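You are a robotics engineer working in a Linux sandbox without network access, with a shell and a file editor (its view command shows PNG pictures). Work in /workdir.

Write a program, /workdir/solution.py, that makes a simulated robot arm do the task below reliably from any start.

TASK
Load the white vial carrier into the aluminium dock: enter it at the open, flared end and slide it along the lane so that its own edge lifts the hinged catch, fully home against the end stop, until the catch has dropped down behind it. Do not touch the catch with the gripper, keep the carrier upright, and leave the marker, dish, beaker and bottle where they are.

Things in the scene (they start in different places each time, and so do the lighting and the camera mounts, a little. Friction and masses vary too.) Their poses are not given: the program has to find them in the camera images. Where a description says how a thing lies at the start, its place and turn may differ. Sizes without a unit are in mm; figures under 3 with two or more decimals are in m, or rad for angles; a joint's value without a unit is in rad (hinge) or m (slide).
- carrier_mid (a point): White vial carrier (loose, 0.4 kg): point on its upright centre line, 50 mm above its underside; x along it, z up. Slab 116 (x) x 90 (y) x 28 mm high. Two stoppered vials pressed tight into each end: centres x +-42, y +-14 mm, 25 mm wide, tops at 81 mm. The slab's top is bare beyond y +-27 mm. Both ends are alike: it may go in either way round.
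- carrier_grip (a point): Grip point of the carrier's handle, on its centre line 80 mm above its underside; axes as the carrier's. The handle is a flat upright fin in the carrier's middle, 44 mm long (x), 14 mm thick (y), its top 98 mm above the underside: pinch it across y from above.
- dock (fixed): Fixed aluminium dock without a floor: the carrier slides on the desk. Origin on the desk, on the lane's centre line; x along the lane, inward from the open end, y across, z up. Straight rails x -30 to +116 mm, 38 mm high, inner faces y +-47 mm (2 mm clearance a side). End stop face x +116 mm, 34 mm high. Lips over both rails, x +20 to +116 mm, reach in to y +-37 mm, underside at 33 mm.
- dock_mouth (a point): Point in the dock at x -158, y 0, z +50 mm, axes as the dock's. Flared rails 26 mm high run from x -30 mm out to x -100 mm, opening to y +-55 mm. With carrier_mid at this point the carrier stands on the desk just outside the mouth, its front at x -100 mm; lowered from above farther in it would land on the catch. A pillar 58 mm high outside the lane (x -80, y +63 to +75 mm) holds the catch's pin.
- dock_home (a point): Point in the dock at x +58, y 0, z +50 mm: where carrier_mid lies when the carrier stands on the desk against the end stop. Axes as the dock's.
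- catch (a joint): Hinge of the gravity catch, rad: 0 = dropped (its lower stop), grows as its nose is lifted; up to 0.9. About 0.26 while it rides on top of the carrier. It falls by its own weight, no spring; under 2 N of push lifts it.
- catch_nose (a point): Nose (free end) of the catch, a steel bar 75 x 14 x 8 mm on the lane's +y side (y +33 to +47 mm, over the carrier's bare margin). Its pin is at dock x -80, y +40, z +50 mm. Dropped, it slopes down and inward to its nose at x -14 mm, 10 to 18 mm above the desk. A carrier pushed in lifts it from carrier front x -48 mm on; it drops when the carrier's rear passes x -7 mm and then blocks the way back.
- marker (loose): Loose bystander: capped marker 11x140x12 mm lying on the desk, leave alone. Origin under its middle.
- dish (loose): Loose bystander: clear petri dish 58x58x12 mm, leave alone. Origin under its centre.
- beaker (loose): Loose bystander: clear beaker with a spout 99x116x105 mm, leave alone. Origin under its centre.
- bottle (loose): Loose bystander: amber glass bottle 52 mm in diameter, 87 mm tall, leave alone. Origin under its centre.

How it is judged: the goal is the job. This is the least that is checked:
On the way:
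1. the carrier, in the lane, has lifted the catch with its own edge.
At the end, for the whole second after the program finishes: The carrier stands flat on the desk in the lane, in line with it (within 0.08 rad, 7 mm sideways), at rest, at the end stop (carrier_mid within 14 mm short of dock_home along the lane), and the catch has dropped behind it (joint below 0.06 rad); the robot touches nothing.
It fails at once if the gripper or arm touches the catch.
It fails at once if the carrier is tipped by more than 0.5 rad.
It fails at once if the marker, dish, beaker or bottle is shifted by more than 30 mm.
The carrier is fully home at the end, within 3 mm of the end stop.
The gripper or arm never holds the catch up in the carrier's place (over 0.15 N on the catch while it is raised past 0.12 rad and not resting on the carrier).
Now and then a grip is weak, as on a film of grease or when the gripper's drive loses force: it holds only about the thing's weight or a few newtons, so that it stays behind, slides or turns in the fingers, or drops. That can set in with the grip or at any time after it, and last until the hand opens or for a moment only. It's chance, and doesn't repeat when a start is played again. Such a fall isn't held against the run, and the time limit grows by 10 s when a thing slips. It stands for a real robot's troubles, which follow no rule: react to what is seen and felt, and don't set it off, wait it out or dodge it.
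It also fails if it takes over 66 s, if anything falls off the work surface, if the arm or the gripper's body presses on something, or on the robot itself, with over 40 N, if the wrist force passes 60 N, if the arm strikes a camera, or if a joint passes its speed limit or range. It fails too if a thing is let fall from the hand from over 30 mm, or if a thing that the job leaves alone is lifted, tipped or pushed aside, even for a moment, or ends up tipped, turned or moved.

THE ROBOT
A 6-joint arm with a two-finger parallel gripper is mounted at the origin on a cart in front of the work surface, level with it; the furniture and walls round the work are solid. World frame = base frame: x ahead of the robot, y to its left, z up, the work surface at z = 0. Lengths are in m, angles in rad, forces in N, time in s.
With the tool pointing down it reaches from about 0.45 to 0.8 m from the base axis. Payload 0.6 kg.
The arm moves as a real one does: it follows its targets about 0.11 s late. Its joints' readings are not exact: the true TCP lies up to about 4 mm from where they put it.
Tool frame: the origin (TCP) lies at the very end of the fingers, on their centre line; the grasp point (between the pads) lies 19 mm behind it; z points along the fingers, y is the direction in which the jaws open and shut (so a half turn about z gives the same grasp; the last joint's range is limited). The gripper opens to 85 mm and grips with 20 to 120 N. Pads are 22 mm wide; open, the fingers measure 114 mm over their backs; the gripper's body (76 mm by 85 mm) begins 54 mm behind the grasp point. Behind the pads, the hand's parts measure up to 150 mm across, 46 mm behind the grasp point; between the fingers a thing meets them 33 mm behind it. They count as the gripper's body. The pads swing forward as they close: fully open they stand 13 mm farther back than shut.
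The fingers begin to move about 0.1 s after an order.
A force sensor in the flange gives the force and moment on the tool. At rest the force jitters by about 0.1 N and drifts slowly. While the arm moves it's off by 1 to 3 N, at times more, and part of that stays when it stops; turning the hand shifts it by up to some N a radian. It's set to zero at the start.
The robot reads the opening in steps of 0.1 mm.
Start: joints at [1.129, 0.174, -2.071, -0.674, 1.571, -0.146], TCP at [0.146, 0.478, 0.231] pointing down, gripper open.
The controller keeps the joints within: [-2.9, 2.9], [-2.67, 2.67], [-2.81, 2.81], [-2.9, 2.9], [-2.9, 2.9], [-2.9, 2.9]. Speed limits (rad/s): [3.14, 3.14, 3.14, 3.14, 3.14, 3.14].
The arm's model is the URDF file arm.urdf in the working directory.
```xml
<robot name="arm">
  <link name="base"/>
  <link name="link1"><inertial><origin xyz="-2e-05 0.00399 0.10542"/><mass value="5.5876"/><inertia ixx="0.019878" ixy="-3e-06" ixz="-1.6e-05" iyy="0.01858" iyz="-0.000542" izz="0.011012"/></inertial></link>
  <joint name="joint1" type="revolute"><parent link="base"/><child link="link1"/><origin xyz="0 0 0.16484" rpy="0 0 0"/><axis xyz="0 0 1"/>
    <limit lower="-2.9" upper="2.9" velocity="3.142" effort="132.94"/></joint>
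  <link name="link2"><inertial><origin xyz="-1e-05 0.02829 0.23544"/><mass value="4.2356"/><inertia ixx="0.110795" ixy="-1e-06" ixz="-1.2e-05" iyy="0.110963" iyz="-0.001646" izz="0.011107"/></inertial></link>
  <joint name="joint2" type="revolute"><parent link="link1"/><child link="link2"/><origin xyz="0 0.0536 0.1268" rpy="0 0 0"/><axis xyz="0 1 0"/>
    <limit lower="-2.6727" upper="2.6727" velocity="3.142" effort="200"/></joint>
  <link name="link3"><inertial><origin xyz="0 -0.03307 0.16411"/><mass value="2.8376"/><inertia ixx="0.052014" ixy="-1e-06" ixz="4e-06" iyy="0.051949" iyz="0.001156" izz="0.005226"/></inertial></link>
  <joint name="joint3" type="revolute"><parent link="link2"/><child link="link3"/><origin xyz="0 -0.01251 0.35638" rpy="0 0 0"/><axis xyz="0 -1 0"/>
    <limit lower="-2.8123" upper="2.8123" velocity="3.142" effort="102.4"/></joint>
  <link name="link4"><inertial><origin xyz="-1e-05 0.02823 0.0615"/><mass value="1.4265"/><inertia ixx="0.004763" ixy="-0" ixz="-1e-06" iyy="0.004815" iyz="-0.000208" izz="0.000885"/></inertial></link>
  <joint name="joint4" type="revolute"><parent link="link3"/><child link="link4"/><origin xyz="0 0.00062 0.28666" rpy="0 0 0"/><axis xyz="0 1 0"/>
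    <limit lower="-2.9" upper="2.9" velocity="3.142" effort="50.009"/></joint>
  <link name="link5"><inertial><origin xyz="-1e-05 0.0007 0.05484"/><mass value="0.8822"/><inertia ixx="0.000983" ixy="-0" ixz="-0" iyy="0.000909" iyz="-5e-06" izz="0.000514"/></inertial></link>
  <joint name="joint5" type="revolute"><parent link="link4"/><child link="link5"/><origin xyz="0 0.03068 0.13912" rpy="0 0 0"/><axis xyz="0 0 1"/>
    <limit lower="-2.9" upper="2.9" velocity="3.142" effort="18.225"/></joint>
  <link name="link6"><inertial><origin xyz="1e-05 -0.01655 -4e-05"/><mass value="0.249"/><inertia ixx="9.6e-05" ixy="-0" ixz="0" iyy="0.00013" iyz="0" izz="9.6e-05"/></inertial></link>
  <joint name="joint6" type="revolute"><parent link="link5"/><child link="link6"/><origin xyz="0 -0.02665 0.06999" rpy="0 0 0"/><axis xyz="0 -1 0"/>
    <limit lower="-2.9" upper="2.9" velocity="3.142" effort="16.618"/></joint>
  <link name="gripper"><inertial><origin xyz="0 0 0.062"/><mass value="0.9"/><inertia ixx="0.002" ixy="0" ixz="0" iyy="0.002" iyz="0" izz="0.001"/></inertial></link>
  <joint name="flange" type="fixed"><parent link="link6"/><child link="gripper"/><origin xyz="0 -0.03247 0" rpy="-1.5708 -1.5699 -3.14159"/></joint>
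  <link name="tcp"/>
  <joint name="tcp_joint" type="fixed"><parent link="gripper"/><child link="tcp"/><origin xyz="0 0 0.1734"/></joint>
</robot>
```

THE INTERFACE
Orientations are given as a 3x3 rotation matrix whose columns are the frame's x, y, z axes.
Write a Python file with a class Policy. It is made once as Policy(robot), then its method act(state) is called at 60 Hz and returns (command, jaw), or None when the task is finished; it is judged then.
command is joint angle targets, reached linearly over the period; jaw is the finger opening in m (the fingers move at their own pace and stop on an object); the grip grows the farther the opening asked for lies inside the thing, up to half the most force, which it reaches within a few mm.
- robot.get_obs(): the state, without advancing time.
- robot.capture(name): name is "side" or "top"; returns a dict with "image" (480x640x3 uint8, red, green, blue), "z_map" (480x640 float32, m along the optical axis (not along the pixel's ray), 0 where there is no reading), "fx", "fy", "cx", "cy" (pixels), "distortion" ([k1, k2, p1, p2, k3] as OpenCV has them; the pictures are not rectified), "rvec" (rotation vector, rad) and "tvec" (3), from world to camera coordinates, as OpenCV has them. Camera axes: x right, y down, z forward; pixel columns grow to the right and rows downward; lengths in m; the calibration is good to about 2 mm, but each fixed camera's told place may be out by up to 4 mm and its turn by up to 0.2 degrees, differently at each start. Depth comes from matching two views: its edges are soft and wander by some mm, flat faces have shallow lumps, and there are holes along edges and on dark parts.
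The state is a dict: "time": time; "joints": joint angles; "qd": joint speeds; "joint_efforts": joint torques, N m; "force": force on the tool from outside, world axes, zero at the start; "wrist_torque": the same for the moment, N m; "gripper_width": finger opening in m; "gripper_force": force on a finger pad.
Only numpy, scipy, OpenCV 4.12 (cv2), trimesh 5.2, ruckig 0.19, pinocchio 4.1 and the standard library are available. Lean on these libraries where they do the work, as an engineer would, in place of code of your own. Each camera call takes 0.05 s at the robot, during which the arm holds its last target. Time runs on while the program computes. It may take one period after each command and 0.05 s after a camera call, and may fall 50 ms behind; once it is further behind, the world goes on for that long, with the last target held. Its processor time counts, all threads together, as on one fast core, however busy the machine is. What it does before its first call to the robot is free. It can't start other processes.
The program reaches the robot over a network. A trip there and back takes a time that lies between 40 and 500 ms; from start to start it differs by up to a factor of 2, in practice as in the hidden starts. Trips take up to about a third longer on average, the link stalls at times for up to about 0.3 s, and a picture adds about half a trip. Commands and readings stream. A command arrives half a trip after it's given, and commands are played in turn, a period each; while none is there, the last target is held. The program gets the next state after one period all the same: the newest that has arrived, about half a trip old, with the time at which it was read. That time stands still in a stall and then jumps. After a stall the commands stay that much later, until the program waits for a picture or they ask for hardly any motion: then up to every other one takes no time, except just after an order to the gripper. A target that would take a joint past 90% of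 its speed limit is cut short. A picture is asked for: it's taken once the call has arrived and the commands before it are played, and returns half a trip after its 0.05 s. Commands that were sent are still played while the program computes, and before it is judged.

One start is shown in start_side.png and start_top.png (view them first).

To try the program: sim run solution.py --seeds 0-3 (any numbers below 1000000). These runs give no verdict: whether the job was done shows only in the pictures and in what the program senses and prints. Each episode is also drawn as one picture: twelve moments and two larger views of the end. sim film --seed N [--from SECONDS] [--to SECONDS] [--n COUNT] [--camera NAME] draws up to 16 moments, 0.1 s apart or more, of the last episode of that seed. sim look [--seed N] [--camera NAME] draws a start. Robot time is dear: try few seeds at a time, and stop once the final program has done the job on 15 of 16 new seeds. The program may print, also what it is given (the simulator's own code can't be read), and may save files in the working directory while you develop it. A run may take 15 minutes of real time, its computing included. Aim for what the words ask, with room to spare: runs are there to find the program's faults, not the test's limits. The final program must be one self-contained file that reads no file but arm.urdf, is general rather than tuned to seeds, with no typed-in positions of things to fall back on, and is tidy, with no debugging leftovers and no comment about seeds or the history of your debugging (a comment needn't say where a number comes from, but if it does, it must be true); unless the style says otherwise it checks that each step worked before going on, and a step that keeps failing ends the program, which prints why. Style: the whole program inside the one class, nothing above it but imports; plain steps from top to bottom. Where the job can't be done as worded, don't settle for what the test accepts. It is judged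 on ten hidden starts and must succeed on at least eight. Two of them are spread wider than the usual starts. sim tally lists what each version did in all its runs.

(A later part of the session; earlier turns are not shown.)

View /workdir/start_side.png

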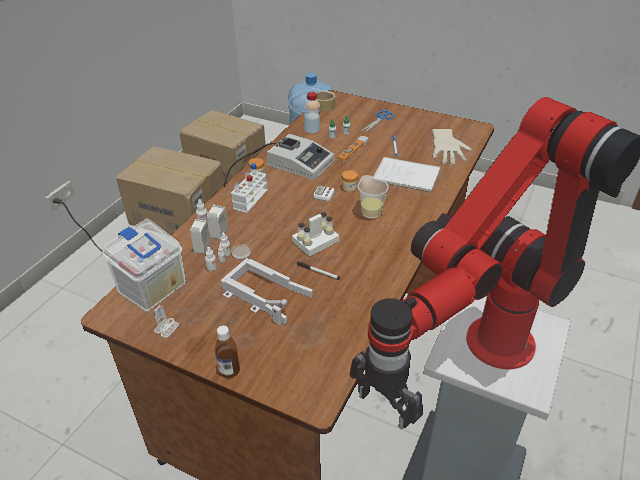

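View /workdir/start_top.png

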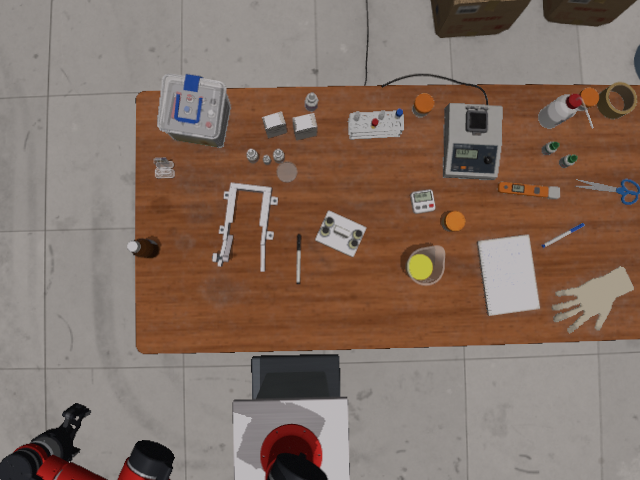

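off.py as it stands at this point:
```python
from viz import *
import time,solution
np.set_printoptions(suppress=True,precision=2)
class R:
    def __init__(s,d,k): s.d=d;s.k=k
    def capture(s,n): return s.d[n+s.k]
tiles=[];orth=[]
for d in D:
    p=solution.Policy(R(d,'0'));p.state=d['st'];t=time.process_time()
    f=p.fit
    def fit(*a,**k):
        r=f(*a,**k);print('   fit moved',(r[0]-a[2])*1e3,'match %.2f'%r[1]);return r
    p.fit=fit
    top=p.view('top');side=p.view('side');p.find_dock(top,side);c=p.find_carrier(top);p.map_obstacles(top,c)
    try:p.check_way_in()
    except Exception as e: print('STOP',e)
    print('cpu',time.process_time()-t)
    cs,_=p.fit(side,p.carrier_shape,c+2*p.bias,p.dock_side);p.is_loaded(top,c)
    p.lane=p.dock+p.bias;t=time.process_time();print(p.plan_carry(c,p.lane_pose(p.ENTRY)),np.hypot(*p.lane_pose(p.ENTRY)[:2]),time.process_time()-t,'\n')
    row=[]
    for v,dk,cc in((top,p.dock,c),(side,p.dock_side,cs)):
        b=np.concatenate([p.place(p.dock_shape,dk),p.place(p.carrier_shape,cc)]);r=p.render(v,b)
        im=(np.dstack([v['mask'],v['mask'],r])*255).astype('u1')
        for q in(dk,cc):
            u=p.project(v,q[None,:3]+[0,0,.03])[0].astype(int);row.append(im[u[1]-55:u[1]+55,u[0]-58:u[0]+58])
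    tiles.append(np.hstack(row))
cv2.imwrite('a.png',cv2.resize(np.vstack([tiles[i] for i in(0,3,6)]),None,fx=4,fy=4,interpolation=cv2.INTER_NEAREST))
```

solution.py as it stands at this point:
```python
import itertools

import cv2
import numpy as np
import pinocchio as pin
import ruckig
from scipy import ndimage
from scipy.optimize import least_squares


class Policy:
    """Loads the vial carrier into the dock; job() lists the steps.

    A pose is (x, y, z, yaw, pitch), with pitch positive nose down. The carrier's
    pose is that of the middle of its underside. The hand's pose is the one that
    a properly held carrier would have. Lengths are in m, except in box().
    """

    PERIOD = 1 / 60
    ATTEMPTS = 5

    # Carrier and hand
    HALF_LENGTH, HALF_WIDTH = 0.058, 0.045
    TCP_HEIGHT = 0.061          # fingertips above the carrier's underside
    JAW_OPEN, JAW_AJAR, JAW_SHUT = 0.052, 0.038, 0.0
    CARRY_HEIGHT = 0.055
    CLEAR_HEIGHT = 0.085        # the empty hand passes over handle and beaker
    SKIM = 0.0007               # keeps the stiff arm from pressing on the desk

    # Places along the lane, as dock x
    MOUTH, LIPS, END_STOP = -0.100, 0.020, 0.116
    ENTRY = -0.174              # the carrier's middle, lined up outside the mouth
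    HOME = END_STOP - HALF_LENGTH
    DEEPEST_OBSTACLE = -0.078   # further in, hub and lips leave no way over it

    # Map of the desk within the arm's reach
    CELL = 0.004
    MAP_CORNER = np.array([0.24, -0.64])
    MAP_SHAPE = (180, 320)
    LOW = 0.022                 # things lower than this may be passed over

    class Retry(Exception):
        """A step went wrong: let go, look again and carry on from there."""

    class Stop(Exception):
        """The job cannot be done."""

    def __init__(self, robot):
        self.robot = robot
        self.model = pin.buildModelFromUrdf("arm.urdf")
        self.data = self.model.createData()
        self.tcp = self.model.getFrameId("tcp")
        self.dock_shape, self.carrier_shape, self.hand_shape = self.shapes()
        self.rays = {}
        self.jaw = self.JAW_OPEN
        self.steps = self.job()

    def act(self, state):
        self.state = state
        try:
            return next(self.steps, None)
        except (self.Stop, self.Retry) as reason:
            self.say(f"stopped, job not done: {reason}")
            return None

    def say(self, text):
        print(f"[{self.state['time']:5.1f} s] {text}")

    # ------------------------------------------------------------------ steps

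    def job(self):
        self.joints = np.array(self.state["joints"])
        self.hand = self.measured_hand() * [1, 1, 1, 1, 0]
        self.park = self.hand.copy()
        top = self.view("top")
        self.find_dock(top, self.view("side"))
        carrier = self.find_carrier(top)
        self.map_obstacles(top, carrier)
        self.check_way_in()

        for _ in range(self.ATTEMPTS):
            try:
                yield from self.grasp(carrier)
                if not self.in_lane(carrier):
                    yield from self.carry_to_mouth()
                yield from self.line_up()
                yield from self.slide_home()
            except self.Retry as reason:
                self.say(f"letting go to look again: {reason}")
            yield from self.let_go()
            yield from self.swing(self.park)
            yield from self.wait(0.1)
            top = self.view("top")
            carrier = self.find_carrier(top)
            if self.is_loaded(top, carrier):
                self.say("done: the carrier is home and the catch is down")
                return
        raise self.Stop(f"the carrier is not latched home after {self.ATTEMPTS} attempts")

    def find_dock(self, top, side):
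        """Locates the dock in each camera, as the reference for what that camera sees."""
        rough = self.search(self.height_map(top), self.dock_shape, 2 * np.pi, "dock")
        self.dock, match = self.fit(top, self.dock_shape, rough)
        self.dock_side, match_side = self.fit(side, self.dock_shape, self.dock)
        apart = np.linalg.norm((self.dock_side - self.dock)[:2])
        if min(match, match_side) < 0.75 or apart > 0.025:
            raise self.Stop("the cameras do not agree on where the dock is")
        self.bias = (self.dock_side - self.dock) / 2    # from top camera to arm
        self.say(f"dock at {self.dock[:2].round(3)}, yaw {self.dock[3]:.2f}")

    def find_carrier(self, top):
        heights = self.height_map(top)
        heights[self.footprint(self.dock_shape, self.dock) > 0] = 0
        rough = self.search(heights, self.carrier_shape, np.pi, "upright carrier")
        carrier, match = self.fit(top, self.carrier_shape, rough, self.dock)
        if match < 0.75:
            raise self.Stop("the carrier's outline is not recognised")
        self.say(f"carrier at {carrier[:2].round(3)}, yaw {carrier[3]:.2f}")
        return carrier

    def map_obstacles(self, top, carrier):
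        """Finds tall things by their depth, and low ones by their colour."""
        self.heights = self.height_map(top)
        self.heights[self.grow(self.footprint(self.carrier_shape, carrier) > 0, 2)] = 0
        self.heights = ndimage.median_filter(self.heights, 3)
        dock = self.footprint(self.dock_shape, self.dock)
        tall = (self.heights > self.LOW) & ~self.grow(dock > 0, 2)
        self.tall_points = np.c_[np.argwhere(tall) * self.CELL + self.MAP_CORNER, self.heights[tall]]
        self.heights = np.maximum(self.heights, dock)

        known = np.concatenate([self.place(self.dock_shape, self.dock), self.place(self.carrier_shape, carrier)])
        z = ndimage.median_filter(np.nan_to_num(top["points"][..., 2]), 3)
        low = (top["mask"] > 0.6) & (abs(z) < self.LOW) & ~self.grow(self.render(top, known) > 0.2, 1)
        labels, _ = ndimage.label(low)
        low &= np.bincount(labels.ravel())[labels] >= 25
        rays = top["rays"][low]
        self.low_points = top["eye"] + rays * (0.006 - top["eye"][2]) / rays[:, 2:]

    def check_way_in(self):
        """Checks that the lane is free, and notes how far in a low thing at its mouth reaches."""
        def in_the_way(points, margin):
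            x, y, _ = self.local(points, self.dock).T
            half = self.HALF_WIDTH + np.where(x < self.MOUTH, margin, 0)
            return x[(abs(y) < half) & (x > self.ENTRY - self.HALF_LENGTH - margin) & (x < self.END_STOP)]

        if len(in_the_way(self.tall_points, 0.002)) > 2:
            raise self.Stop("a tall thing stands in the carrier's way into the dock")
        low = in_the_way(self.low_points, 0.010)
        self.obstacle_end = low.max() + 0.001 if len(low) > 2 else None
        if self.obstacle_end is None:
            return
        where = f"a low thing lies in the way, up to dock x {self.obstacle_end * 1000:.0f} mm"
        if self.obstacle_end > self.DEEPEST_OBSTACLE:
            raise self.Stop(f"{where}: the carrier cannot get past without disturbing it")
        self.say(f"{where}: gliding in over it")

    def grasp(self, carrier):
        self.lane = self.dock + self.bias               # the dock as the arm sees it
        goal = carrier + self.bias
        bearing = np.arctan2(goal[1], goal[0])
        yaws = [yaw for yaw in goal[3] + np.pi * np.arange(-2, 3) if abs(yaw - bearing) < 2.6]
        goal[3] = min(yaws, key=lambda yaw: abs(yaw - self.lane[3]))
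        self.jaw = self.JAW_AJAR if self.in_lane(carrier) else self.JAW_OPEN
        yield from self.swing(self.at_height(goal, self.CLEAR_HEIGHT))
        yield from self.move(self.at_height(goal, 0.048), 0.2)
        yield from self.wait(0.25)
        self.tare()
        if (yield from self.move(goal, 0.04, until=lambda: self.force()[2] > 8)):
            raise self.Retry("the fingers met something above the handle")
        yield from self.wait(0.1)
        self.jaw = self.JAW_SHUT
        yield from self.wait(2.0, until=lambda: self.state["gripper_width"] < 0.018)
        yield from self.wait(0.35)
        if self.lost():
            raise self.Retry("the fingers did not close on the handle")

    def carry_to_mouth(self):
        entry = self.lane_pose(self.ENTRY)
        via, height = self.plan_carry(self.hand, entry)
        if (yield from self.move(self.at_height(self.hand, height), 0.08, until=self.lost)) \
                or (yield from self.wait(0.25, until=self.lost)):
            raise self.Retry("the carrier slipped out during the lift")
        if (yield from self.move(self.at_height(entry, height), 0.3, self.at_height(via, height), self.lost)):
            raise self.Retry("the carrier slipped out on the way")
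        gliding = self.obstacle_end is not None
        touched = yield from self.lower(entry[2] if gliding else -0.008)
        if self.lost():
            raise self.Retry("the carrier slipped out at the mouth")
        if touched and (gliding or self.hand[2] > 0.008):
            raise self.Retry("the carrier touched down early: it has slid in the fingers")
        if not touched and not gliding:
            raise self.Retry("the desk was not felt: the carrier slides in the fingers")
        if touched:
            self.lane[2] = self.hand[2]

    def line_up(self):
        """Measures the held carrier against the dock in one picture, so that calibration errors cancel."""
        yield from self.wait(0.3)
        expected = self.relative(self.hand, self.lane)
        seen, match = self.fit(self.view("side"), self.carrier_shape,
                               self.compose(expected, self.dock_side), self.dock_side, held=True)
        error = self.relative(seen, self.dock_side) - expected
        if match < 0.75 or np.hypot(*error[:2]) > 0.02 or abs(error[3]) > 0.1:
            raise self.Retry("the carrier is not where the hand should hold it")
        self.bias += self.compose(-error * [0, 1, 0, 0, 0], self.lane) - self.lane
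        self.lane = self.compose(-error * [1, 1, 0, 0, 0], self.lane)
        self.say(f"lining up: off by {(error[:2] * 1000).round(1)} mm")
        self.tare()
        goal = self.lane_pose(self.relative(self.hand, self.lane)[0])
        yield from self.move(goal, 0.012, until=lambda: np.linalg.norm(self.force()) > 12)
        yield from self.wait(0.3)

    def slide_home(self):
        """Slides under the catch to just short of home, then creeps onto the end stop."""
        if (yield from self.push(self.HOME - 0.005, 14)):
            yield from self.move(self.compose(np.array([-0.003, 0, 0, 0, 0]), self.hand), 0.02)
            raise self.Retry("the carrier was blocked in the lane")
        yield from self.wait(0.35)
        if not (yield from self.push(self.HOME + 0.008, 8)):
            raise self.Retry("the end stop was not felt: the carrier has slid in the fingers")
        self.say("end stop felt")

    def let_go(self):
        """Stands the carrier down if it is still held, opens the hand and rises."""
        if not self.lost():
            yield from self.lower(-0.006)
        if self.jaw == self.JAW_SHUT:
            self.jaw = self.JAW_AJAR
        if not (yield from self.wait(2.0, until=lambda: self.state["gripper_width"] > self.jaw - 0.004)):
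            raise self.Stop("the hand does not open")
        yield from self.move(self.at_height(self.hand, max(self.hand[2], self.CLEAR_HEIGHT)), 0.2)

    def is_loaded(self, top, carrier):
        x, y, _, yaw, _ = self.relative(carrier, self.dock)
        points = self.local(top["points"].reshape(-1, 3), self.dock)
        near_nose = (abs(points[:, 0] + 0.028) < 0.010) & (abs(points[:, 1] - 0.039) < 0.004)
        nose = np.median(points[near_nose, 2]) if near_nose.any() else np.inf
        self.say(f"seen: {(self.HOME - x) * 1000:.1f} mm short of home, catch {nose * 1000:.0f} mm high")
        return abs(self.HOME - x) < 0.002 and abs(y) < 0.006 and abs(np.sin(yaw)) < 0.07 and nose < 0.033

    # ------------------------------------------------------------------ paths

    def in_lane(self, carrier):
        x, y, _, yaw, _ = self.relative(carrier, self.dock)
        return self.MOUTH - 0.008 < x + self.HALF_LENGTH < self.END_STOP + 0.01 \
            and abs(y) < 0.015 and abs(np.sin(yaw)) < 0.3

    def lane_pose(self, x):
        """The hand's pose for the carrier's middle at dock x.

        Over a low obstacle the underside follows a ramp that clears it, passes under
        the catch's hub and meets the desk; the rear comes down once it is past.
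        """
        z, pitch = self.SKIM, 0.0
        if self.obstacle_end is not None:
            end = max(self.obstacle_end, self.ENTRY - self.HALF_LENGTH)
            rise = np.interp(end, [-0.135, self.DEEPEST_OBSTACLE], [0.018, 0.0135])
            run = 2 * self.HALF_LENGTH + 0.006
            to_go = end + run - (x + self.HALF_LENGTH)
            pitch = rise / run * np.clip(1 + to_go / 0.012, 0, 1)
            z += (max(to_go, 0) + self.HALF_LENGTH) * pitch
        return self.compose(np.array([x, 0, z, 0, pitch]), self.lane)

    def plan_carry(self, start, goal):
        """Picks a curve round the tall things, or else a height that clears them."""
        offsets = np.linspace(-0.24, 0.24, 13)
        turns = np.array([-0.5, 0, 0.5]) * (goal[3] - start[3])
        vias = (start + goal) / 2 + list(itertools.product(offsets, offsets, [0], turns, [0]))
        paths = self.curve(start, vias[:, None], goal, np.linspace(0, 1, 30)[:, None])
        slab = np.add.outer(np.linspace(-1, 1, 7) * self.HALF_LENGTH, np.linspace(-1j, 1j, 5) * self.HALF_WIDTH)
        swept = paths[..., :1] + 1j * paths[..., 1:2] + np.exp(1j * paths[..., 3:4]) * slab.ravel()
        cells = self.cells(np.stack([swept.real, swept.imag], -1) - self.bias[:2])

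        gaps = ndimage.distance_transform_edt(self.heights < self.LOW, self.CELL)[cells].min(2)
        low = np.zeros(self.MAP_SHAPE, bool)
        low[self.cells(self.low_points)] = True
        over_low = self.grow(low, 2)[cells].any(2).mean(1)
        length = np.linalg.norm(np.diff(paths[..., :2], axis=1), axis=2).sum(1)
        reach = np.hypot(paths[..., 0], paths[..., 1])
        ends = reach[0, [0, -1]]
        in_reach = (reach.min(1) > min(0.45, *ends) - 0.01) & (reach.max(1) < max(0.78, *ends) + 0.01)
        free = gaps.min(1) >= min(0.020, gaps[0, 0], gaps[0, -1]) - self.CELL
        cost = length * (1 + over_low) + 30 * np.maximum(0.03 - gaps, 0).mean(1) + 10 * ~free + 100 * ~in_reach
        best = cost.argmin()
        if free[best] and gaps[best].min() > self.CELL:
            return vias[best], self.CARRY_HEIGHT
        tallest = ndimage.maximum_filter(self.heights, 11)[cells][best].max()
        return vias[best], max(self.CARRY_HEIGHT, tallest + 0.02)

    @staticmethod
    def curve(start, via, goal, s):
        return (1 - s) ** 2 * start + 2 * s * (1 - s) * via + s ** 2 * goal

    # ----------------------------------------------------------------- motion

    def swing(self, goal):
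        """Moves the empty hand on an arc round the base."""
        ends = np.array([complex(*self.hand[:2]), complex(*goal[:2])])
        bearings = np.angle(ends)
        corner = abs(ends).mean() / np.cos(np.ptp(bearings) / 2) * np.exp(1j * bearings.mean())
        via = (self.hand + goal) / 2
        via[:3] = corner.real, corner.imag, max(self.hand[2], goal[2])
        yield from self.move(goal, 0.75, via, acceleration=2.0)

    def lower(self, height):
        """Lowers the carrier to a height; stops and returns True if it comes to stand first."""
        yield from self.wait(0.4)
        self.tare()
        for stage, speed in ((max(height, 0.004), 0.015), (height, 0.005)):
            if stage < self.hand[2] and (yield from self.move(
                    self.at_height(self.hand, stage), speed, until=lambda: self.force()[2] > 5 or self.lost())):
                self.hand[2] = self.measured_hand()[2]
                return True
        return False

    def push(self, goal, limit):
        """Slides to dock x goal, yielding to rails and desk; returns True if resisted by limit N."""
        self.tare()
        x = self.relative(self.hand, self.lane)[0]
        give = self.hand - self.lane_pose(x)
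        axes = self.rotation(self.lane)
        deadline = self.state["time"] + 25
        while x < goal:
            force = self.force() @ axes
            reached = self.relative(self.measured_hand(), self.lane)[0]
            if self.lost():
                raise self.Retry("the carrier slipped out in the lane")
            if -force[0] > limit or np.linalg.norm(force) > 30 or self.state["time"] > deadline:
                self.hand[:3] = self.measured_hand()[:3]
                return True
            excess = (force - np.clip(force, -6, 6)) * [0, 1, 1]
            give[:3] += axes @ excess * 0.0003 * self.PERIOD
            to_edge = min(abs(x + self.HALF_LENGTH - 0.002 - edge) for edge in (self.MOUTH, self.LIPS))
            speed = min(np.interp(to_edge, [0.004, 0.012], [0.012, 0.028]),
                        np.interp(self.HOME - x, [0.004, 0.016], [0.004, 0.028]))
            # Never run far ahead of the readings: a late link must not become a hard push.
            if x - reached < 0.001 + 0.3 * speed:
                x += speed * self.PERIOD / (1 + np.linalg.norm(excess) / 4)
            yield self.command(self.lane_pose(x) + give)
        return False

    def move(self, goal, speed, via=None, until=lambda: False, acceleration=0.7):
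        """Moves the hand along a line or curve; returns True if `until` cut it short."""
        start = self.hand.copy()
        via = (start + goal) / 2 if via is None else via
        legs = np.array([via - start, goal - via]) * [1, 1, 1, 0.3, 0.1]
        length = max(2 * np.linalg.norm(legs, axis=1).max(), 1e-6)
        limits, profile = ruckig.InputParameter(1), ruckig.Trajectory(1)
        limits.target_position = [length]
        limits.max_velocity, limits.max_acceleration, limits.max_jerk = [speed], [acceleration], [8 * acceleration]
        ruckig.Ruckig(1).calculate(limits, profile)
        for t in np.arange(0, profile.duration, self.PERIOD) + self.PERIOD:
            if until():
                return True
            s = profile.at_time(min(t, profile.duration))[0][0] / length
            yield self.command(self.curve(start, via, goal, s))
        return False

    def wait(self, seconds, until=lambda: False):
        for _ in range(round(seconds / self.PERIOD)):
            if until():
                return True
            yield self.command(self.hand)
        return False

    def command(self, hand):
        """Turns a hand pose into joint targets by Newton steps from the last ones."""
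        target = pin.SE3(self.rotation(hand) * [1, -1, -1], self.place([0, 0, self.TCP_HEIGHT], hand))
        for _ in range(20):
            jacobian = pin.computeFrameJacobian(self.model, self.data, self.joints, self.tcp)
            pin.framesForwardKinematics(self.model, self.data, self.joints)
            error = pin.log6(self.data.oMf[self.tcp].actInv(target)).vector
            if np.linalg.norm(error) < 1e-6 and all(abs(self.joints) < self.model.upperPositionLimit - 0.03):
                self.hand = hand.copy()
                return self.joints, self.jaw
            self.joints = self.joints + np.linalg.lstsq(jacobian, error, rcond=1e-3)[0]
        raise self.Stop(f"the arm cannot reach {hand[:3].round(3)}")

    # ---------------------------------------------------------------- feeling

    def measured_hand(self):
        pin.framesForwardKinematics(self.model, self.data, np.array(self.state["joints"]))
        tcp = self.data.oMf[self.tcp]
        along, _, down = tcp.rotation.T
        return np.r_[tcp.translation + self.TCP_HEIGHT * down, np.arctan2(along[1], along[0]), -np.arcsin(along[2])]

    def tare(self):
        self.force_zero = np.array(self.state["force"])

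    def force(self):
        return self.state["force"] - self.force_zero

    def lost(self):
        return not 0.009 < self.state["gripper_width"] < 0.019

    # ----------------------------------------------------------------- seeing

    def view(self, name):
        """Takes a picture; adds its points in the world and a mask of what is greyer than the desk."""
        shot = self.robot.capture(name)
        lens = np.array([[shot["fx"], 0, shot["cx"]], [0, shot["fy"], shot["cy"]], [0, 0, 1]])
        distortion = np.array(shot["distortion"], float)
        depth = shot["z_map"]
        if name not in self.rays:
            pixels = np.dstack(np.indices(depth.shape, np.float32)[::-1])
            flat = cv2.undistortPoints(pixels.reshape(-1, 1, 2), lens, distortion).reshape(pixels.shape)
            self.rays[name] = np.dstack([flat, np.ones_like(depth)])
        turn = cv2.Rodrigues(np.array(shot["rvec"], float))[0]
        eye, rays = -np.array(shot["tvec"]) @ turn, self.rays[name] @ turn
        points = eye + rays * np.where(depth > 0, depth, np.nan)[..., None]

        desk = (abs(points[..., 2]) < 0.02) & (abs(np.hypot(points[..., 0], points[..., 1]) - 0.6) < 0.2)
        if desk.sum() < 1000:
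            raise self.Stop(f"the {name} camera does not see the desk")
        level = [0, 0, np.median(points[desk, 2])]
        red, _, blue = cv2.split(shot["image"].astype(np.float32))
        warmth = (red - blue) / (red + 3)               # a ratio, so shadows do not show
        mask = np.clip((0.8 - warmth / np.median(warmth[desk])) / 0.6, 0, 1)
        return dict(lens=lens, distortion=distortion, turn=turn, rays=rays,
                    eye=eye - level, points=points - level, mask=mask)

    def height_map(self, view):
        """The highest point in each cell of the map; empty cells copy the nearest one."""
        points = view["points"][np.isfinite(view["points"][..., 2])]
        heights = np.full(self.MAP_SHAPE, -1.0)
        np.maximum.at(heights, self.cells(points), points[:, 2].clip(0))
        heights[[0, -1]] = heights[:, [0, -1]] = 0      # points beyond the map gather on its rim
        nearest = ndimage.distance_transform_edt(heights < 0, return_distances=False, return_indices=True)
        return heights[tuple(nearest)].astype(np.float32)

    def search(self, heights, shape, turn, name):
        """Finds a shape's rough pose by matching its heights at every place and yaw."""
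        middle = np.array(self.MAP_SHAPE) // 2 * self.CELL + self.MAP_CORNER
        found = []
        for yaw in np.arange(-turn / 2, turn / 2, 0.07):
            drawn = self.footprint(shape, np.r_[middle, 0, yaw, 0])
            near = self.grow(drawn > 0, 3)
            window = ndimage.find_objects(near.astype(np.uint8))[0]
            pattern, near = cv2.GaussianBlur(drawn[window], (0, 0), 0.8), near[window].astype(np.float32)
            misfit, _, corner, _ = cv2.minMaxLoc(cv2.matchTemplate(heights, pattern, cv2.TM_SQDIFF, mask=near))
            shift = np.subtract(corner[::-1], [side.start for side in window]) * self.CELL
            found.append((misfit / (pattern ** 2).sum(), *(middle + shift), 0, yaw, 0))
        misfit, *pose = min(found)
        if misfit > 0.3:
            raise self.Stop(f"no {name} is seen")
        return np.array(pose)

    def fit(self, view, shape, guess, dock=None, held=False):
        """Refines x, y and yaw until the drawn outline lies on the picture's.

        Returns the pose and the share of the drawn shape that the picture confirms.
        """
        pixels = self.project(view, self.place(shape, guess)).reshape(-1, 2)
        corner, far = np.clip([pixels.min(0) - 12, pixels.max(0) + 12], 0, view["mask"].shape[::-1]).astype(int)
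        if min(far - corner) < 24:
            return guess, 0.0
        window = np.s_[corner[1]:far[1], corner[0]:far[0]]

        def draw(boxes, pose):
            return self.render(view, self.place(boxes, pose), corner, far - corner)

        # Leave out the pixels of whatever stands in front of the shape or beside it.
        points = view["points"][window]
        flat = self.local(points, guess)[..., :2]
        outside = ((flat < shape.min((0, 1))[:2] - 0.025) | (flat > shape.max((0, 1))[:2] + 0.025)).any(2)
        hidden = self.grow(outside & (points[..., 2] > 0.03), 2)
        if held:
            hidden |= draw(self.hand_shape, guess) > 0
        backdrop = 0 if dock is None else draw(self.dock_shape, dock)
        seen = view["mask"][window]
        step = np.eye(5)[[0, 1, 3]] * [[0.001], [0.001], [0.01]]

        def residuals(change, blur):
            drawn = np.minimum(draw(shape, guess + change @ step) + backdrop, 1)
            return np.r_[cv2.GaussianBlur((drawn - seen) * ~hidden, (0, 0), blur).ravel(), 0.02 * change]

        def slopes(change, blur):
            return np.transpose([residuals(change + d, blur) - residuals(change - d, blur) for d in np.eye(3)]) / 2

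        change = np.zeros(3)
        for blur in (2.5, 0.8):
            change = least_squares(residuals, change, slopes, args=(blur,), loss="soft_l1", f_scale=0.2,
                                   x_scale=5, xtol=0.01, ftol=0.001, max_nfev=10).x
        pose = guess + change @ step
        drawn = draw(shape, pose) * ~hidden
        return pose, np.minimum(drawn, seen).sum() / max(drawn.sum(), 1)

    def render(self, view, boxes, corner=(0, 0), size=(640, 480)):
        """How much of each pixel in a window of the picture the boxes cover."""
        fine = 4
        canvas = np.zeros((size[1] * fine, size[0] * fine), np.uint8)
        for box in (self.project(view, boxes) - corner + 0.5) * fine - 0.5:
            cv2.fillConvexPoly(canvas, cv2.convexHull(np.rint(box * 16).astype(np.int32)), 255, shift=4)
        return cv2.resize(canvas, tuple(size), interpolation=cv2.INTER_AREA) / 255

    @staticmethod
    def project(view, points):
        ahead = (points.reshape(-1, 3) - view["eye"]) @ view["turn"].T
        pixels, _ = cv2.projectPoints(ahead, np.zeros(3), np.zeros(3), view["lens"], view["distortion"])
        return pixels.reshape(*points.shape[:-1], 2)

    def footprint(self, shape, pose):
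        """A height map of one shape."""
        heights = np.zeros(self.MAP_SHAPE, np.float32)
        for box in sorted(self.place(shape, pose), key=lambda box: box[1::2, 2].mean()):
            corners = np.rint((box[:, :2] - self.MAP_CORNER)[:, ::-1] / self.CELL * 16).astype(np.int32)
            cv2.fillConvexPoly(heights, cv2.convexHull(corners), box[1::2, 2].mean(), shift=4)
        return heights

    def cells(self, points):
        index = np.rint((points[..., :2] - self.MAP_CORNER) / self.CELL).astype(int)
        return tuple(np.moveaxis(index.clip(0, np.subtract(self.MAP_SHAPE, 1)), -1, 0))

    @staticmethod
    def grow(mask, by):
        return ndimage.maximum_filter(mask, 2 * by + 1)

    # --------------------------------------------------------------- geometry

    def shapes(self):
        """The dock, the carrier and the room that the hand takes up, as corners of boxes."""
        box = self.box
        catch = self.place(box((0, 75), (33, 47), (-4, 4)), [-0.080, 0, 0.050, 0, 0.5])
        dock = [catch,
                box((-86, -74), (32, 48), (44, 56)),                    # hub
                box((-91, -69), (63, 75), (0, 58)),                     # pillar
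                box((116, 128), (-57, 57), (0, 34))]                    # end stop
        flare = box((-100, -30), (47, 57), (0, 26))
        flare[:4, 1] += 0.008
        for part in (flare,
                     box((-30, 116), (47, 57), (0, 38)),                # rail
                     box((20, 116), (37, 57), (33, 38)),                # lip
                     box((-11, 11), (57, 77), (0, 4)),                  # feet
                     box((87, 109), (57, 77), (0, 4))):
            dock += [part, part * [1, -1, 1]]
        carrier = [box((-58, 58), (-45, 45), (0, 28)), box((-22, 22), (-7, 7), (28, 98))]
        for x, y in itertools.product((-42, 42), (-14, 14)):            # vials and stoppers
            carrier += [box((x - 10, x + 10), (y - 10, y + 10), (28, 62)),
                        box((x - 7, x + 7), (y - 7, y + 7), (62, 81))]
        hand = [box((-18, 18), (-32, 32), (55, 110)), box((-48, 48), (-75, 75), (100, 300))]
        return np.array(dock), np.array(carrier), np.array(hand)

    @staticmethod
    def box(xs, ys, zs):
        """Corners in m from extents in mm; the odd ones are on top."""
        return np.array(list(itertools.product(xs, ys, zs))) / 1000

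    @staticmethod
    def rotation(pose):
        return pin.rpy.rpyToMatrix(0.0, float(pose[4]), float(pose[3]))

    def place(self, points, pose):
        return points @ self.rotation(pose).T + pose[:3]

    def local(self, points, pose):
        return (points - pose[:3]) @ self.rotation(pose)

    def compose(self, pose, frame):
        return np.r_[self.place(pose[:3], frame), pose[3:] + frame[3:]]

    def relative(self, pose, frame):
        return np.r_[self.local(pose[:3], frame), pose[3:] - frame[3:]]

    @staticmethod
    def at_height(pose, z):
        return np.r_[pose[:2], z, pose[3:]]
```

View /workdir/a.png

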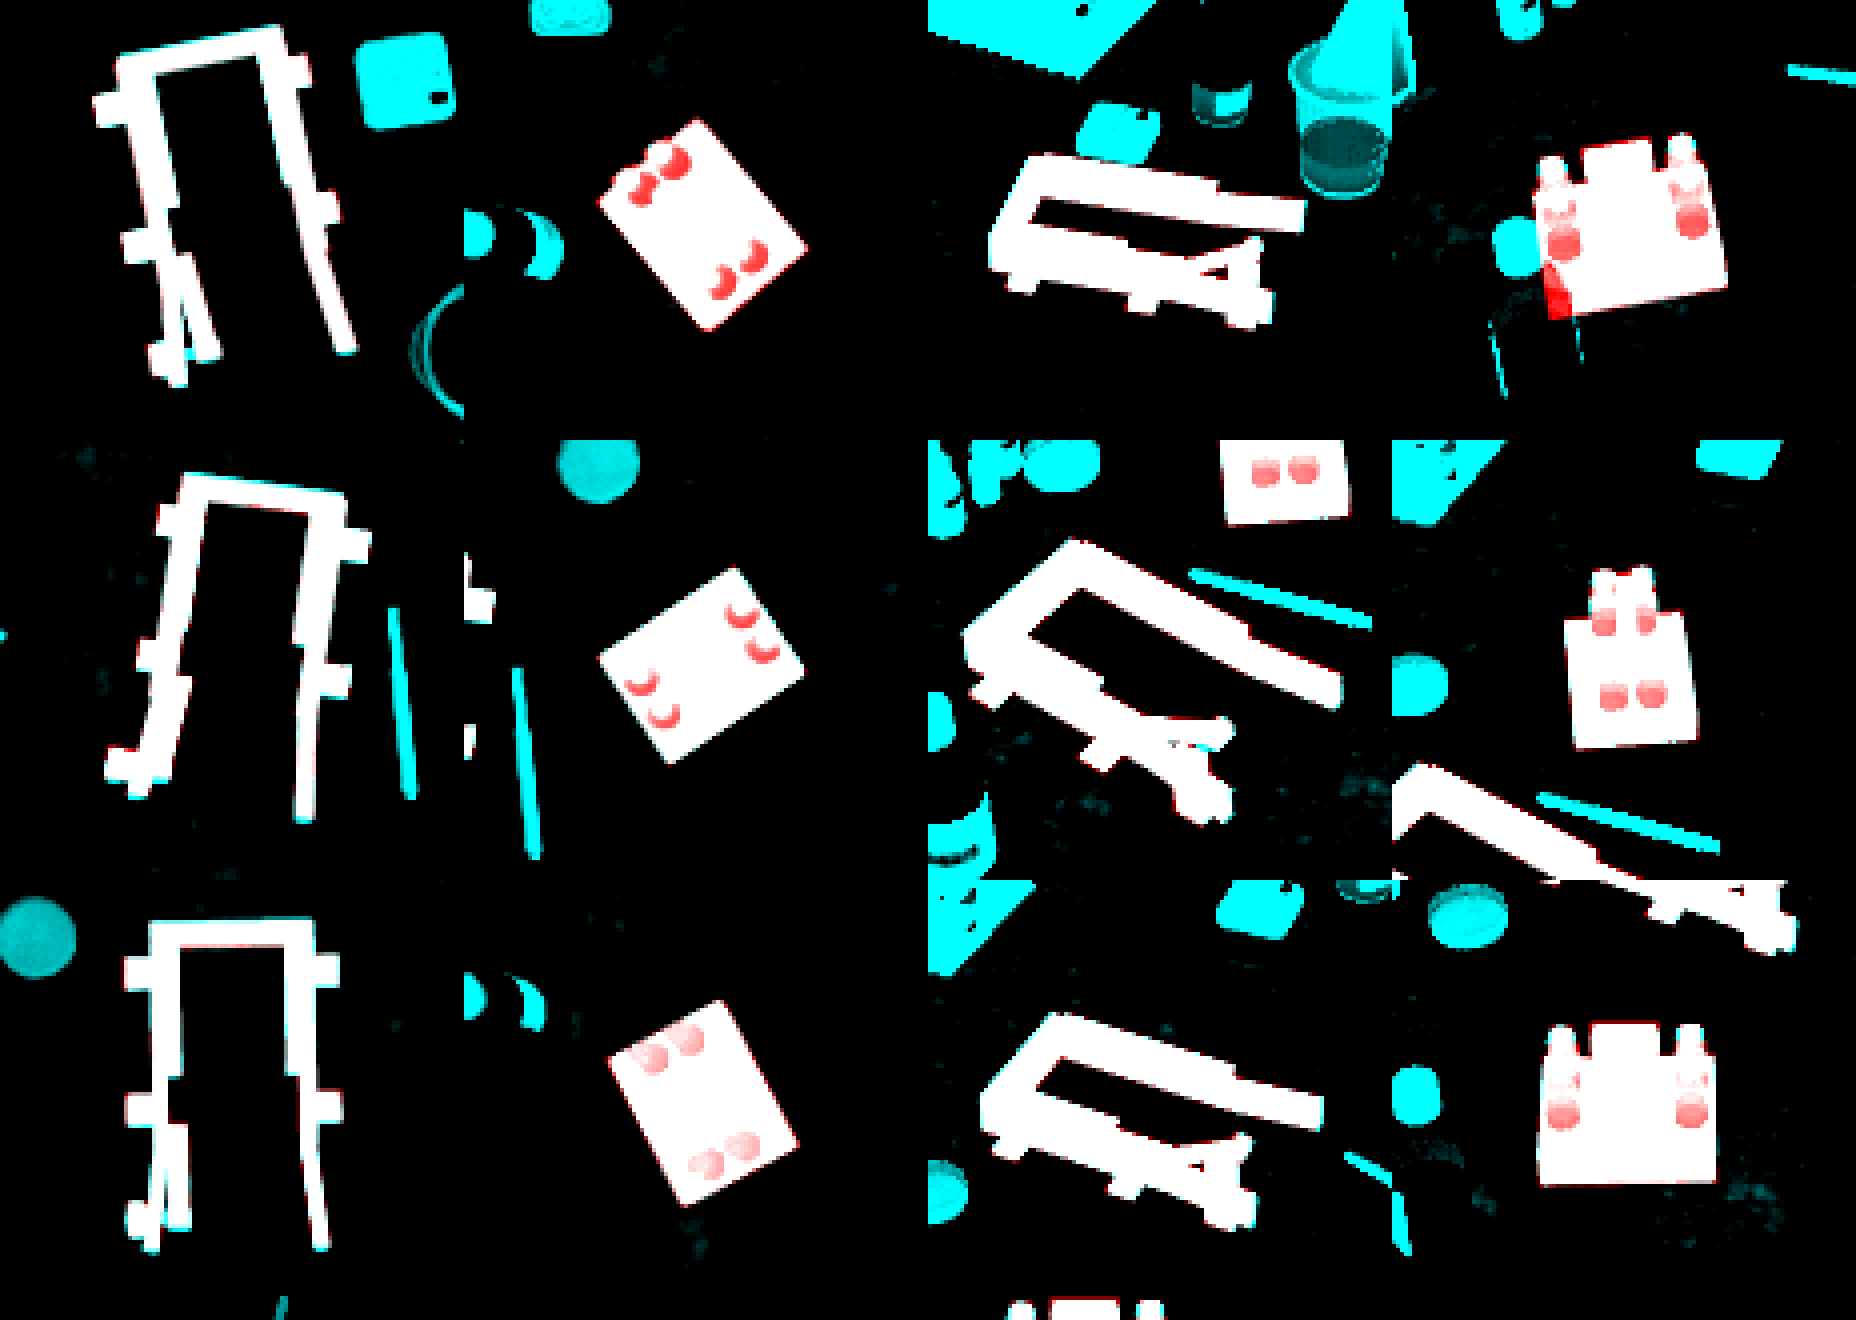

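```bash
cd /workdir; python - <<'E'
s=open('solution.py').read()
a=s.index('        gaps = ndimage.distance');b=s.index('    @staticmethod\n    def curve')
s=s[:a]+'''        things = self.heights > self.LOW
        things[self.cells(self.low_points)] = True
        over_things = self.grow(things, 1)[cells].any(2).mean(1)
        near_tall = self.grow(self.heights > self.LOW, 6)[cells].any(2).mean(1)
        heights = np.maximum(self.grow(self.heights, 4)[cells].max((1, 2)) + 0.014, self.CARRY_HEIGHT)
        length = np.linalg.norm(np.diff(paths[..., :2], axis=1), axis=2).sum(1)
        reach = np.hypot(paths[..., 0], paths[..., 1])
        ends = reach[0, [0, -1]]
        in_reach = (reach.min(1) > min(0.44, *ends) - 0.005) & (reach.max(1) < max(0.78, *ends) + 0.005)
        best = np.argmin(length * (1 + 3 * over_things + near_tall) + 10 * heights + 100 * ~in_reach)
        return vias[best], heights[best]

'''+s[b:]
s=s.replace('"""Picks a curve round the tall things, or else a height that clears them."""','"""Picks a curve and a height that clears it: low, short and over bare desk where it can be."""')
s=s.replace('''        red, _, blue = cv2.split(shot["image"].astype(np.float32))
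        warmth = (red - blue) / (red + 3)               # a ratio, so shadows do not show
        mask = np.clip((0.8 - warmth / np.median(warmth[desk])) / 0.6, 0, 1)
''','''        image = shot["image"].astype(np.float32)
        redness = (image[..., :1] - image[..., 1:]) / (image[..., :1] + 3)      # ratios, so shadows do not show
        redness /= np.median(redness[desk], axis=0)
        mask = np.clip((0.8 - np.minimum(redness[..., 0], redness[..., 1])) / 0.6, 0, 1)
''').replace('greyer than the desk','less red than the desk')
open('solution.py','w').write(s)
E
cat >> off.py <<'E'
d=D[6];p=solution.Policy(R(d,'0'));p.state=d['st'];top=p.view('top');p.find_dock(top,p.view('side'));c=p.find_carrier(top);p.map_obstacles(top,c)
im=d['top0']['image'][...,::-1].copy();u=np.rint(p.project(top,p.low_points)).astype(int).clip(0,[639,479]);i2=im.copy();i2[u[:,1],u[:,0]]=(0,255,0)
z=cv2.applyColorMap(np.clip((np.nan_to_num(top['points'][...,2],nan=-1)+.03)/.08*255,0,255).astype('u1'),cv2.COLORMAP_TURBO)
s=np.s_[170:360,240:400]
cv2.imwrite('b.png',cv2.resize(np.hstack([im[s],i2[s],z[s],np.dstack([top['mask'][s]*255]*3).astype('u1')]),None,fx=3,fy=3,interpolation=0))
E
OMP_NUM_THREADS=1 OPENBLAS_NUM_THREADS=1 python off.py | grep -v -e cpu -e ' at '
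```

View /workdir/b.png

```text
   fit moved [ 0.91  1.4   0.   32.42  0.  ] match 0.98
   fit moved [  2.76 -11.4    0.    -0.93   0.  ] match 0.97
   fit moved [-1.01 -3.87  0.    9.44  0.  ] match 0.95
   fit moved [ 1.06  2.25  0.   -1.57  0.  ] match 0.97
[  0.0 s] seen: -77.7 mm short of home, catch 28 mm high
(array([0.41, 0.18, 0.  , 0.68, 0.  ]), np.float32(0.072)) 0.510525214302006 0.06840827700000007 

   fit moved [ 1.83  1.54  0.   28.17  0.  ] match 0.97
   fit moved [ 0.65 -2.42  0.   -1.89  0.  ] match 0.97
   fit moved [-1.28  1.16  0.   -8.69  0.  ] match 0.97
   fit moved [0.96 1.   0.   4.56 0.  ] match 0.94
[  0.0 s] seen: 29.9 mm short of home, catch 28 mm high
(array([0.43, 0.18, 0.  , 0.04, 0.  ]), np.float32(0.055)) 0.5002779103320468 0.07831731100000017 

   fit moved [ 0.2  -1.54  0.    5.81  0.  ] match 0.98
   fit moved [-7.96  6.81  0.    7.41  0.  ] match 0.97
   fit moved [ 0.15  2.88  0.   10.11  0.  ] match 0.97
   fit moved [ 0.84 -0.05  0.   50.3   0.  ] match 0.95
[  0.0 s] seen: -65.2 mm short of home, catch 26 mm high
(array([ 0.51, -0.23,  0.  , -0.19,  0.  ]), np.float32(0.055)) 0.4557550319435764 0.07285958599999987 

   fit moved [ 1.63  0.95  0.   38.99  0.  ] match 0.98
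   fit moved [2.46 2.87 0.   3.76 0.  ] match 0.97
   fit moved [-2.79  0.79  0.    0.    0.  ] match 0.99
   fit moved [0.98 1.03 0.   1.1  0.  ] match 0.98
[  0.0 s] seen: -16.0 mm short of home, catch 27 mm high
(array([ 0.41, -0.18,  0.  , -1.01,  0.  ]), np.float32(0.055)) 0.4744923518259394 0.06967229099999983 

   fit moved [-2.56 -1.04  0.   -2.02  0.  ] match 0.99
   fit moved [ 4.02 -0.67  0.    6.64  0.  ] match 0.97
   fit moved [  0.64   0.09   0.   -26.44   0.  ] match 0.98
STOP a low thing lies in the way, up to dock x 76 mm: the carrier cannot get past without disturbing it
   fit moved [-0.58 -1.13  0.   -4.47  0.  ] match 0.95
[  0.0 s] seen: 81.1 mm short of home, catch 28 mm high
(array([ 0.39,  0.32,  0.02, -0.55,  0.06]), np.float32(0.055)) 0.4377204258053919 0.07402177200000004 

   fit moved [ 3.65 -0.69  0.    3.03  0.  ] match 0.96
   fit moved [ 0.8  -2.3   0.    6.19  0.  ] match 0.96
   fit moved [ -0.43  -0.27   0.   -20.25   0.  ] match 0.98
   fit moved [ 1.42 -0.    0.   16.69  0.  ] match 0.93
[  0.0 s] seen: 44.4 mm short of home, catch 20 mm high
(array([ 0.53, -0.21,  0.  ,  1.07,  0.  ]), np.float32(0.055)) 0.42790402225384044 0.06415539700000039 

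   fit moved [ 2.05 -0.87  0.   32.39  0.  ] match 0.98
   fit moved [ 2.82 -3.95  0.   -7.58  0.  ] match 0.98
   fit moved [ -3.41  -0.41   0.   -13.89   0.  ] match 0.97
[  0.0 s] a low thing lies in the way, up to dock x -169 mm: gliding in over it
   fit moved [ 0.88  1.07  0.   -1.68  0.  ] match 0.98
[  0.0 s] seen: 136.4 mm short of home, catch 29 mm high
(array([0.42, 0.15, 0.01, 0.04, 0.07]), np.float32(0.055)) 0.4656412642222659 0.06003646500000137 

   fit moved [-2.97  3.02  0.   24.38  0.  ] match 0.99
   fit moved [-4.8   6.12  0.    0.54  0.  ] match 0.97
   fit moved [ 1.38 -1.58  0.   20.68  0.  ] match 0.98
STOP a low thing lies in the way, up to dock x -50 mm: the carrier cannot get past without disturbing it
   fit moved [ 0.87 -1.07  0.   -6.2   0.  ] match 0.95
[  0.0 s] seen: 103.6 mm short of home, catch 30 mm high
(array([ 0.42,  0.26,  0.01, -0.65,  0.06]), np.float32(0.055)) 0.4640512653095418 0.058303000999998744
```

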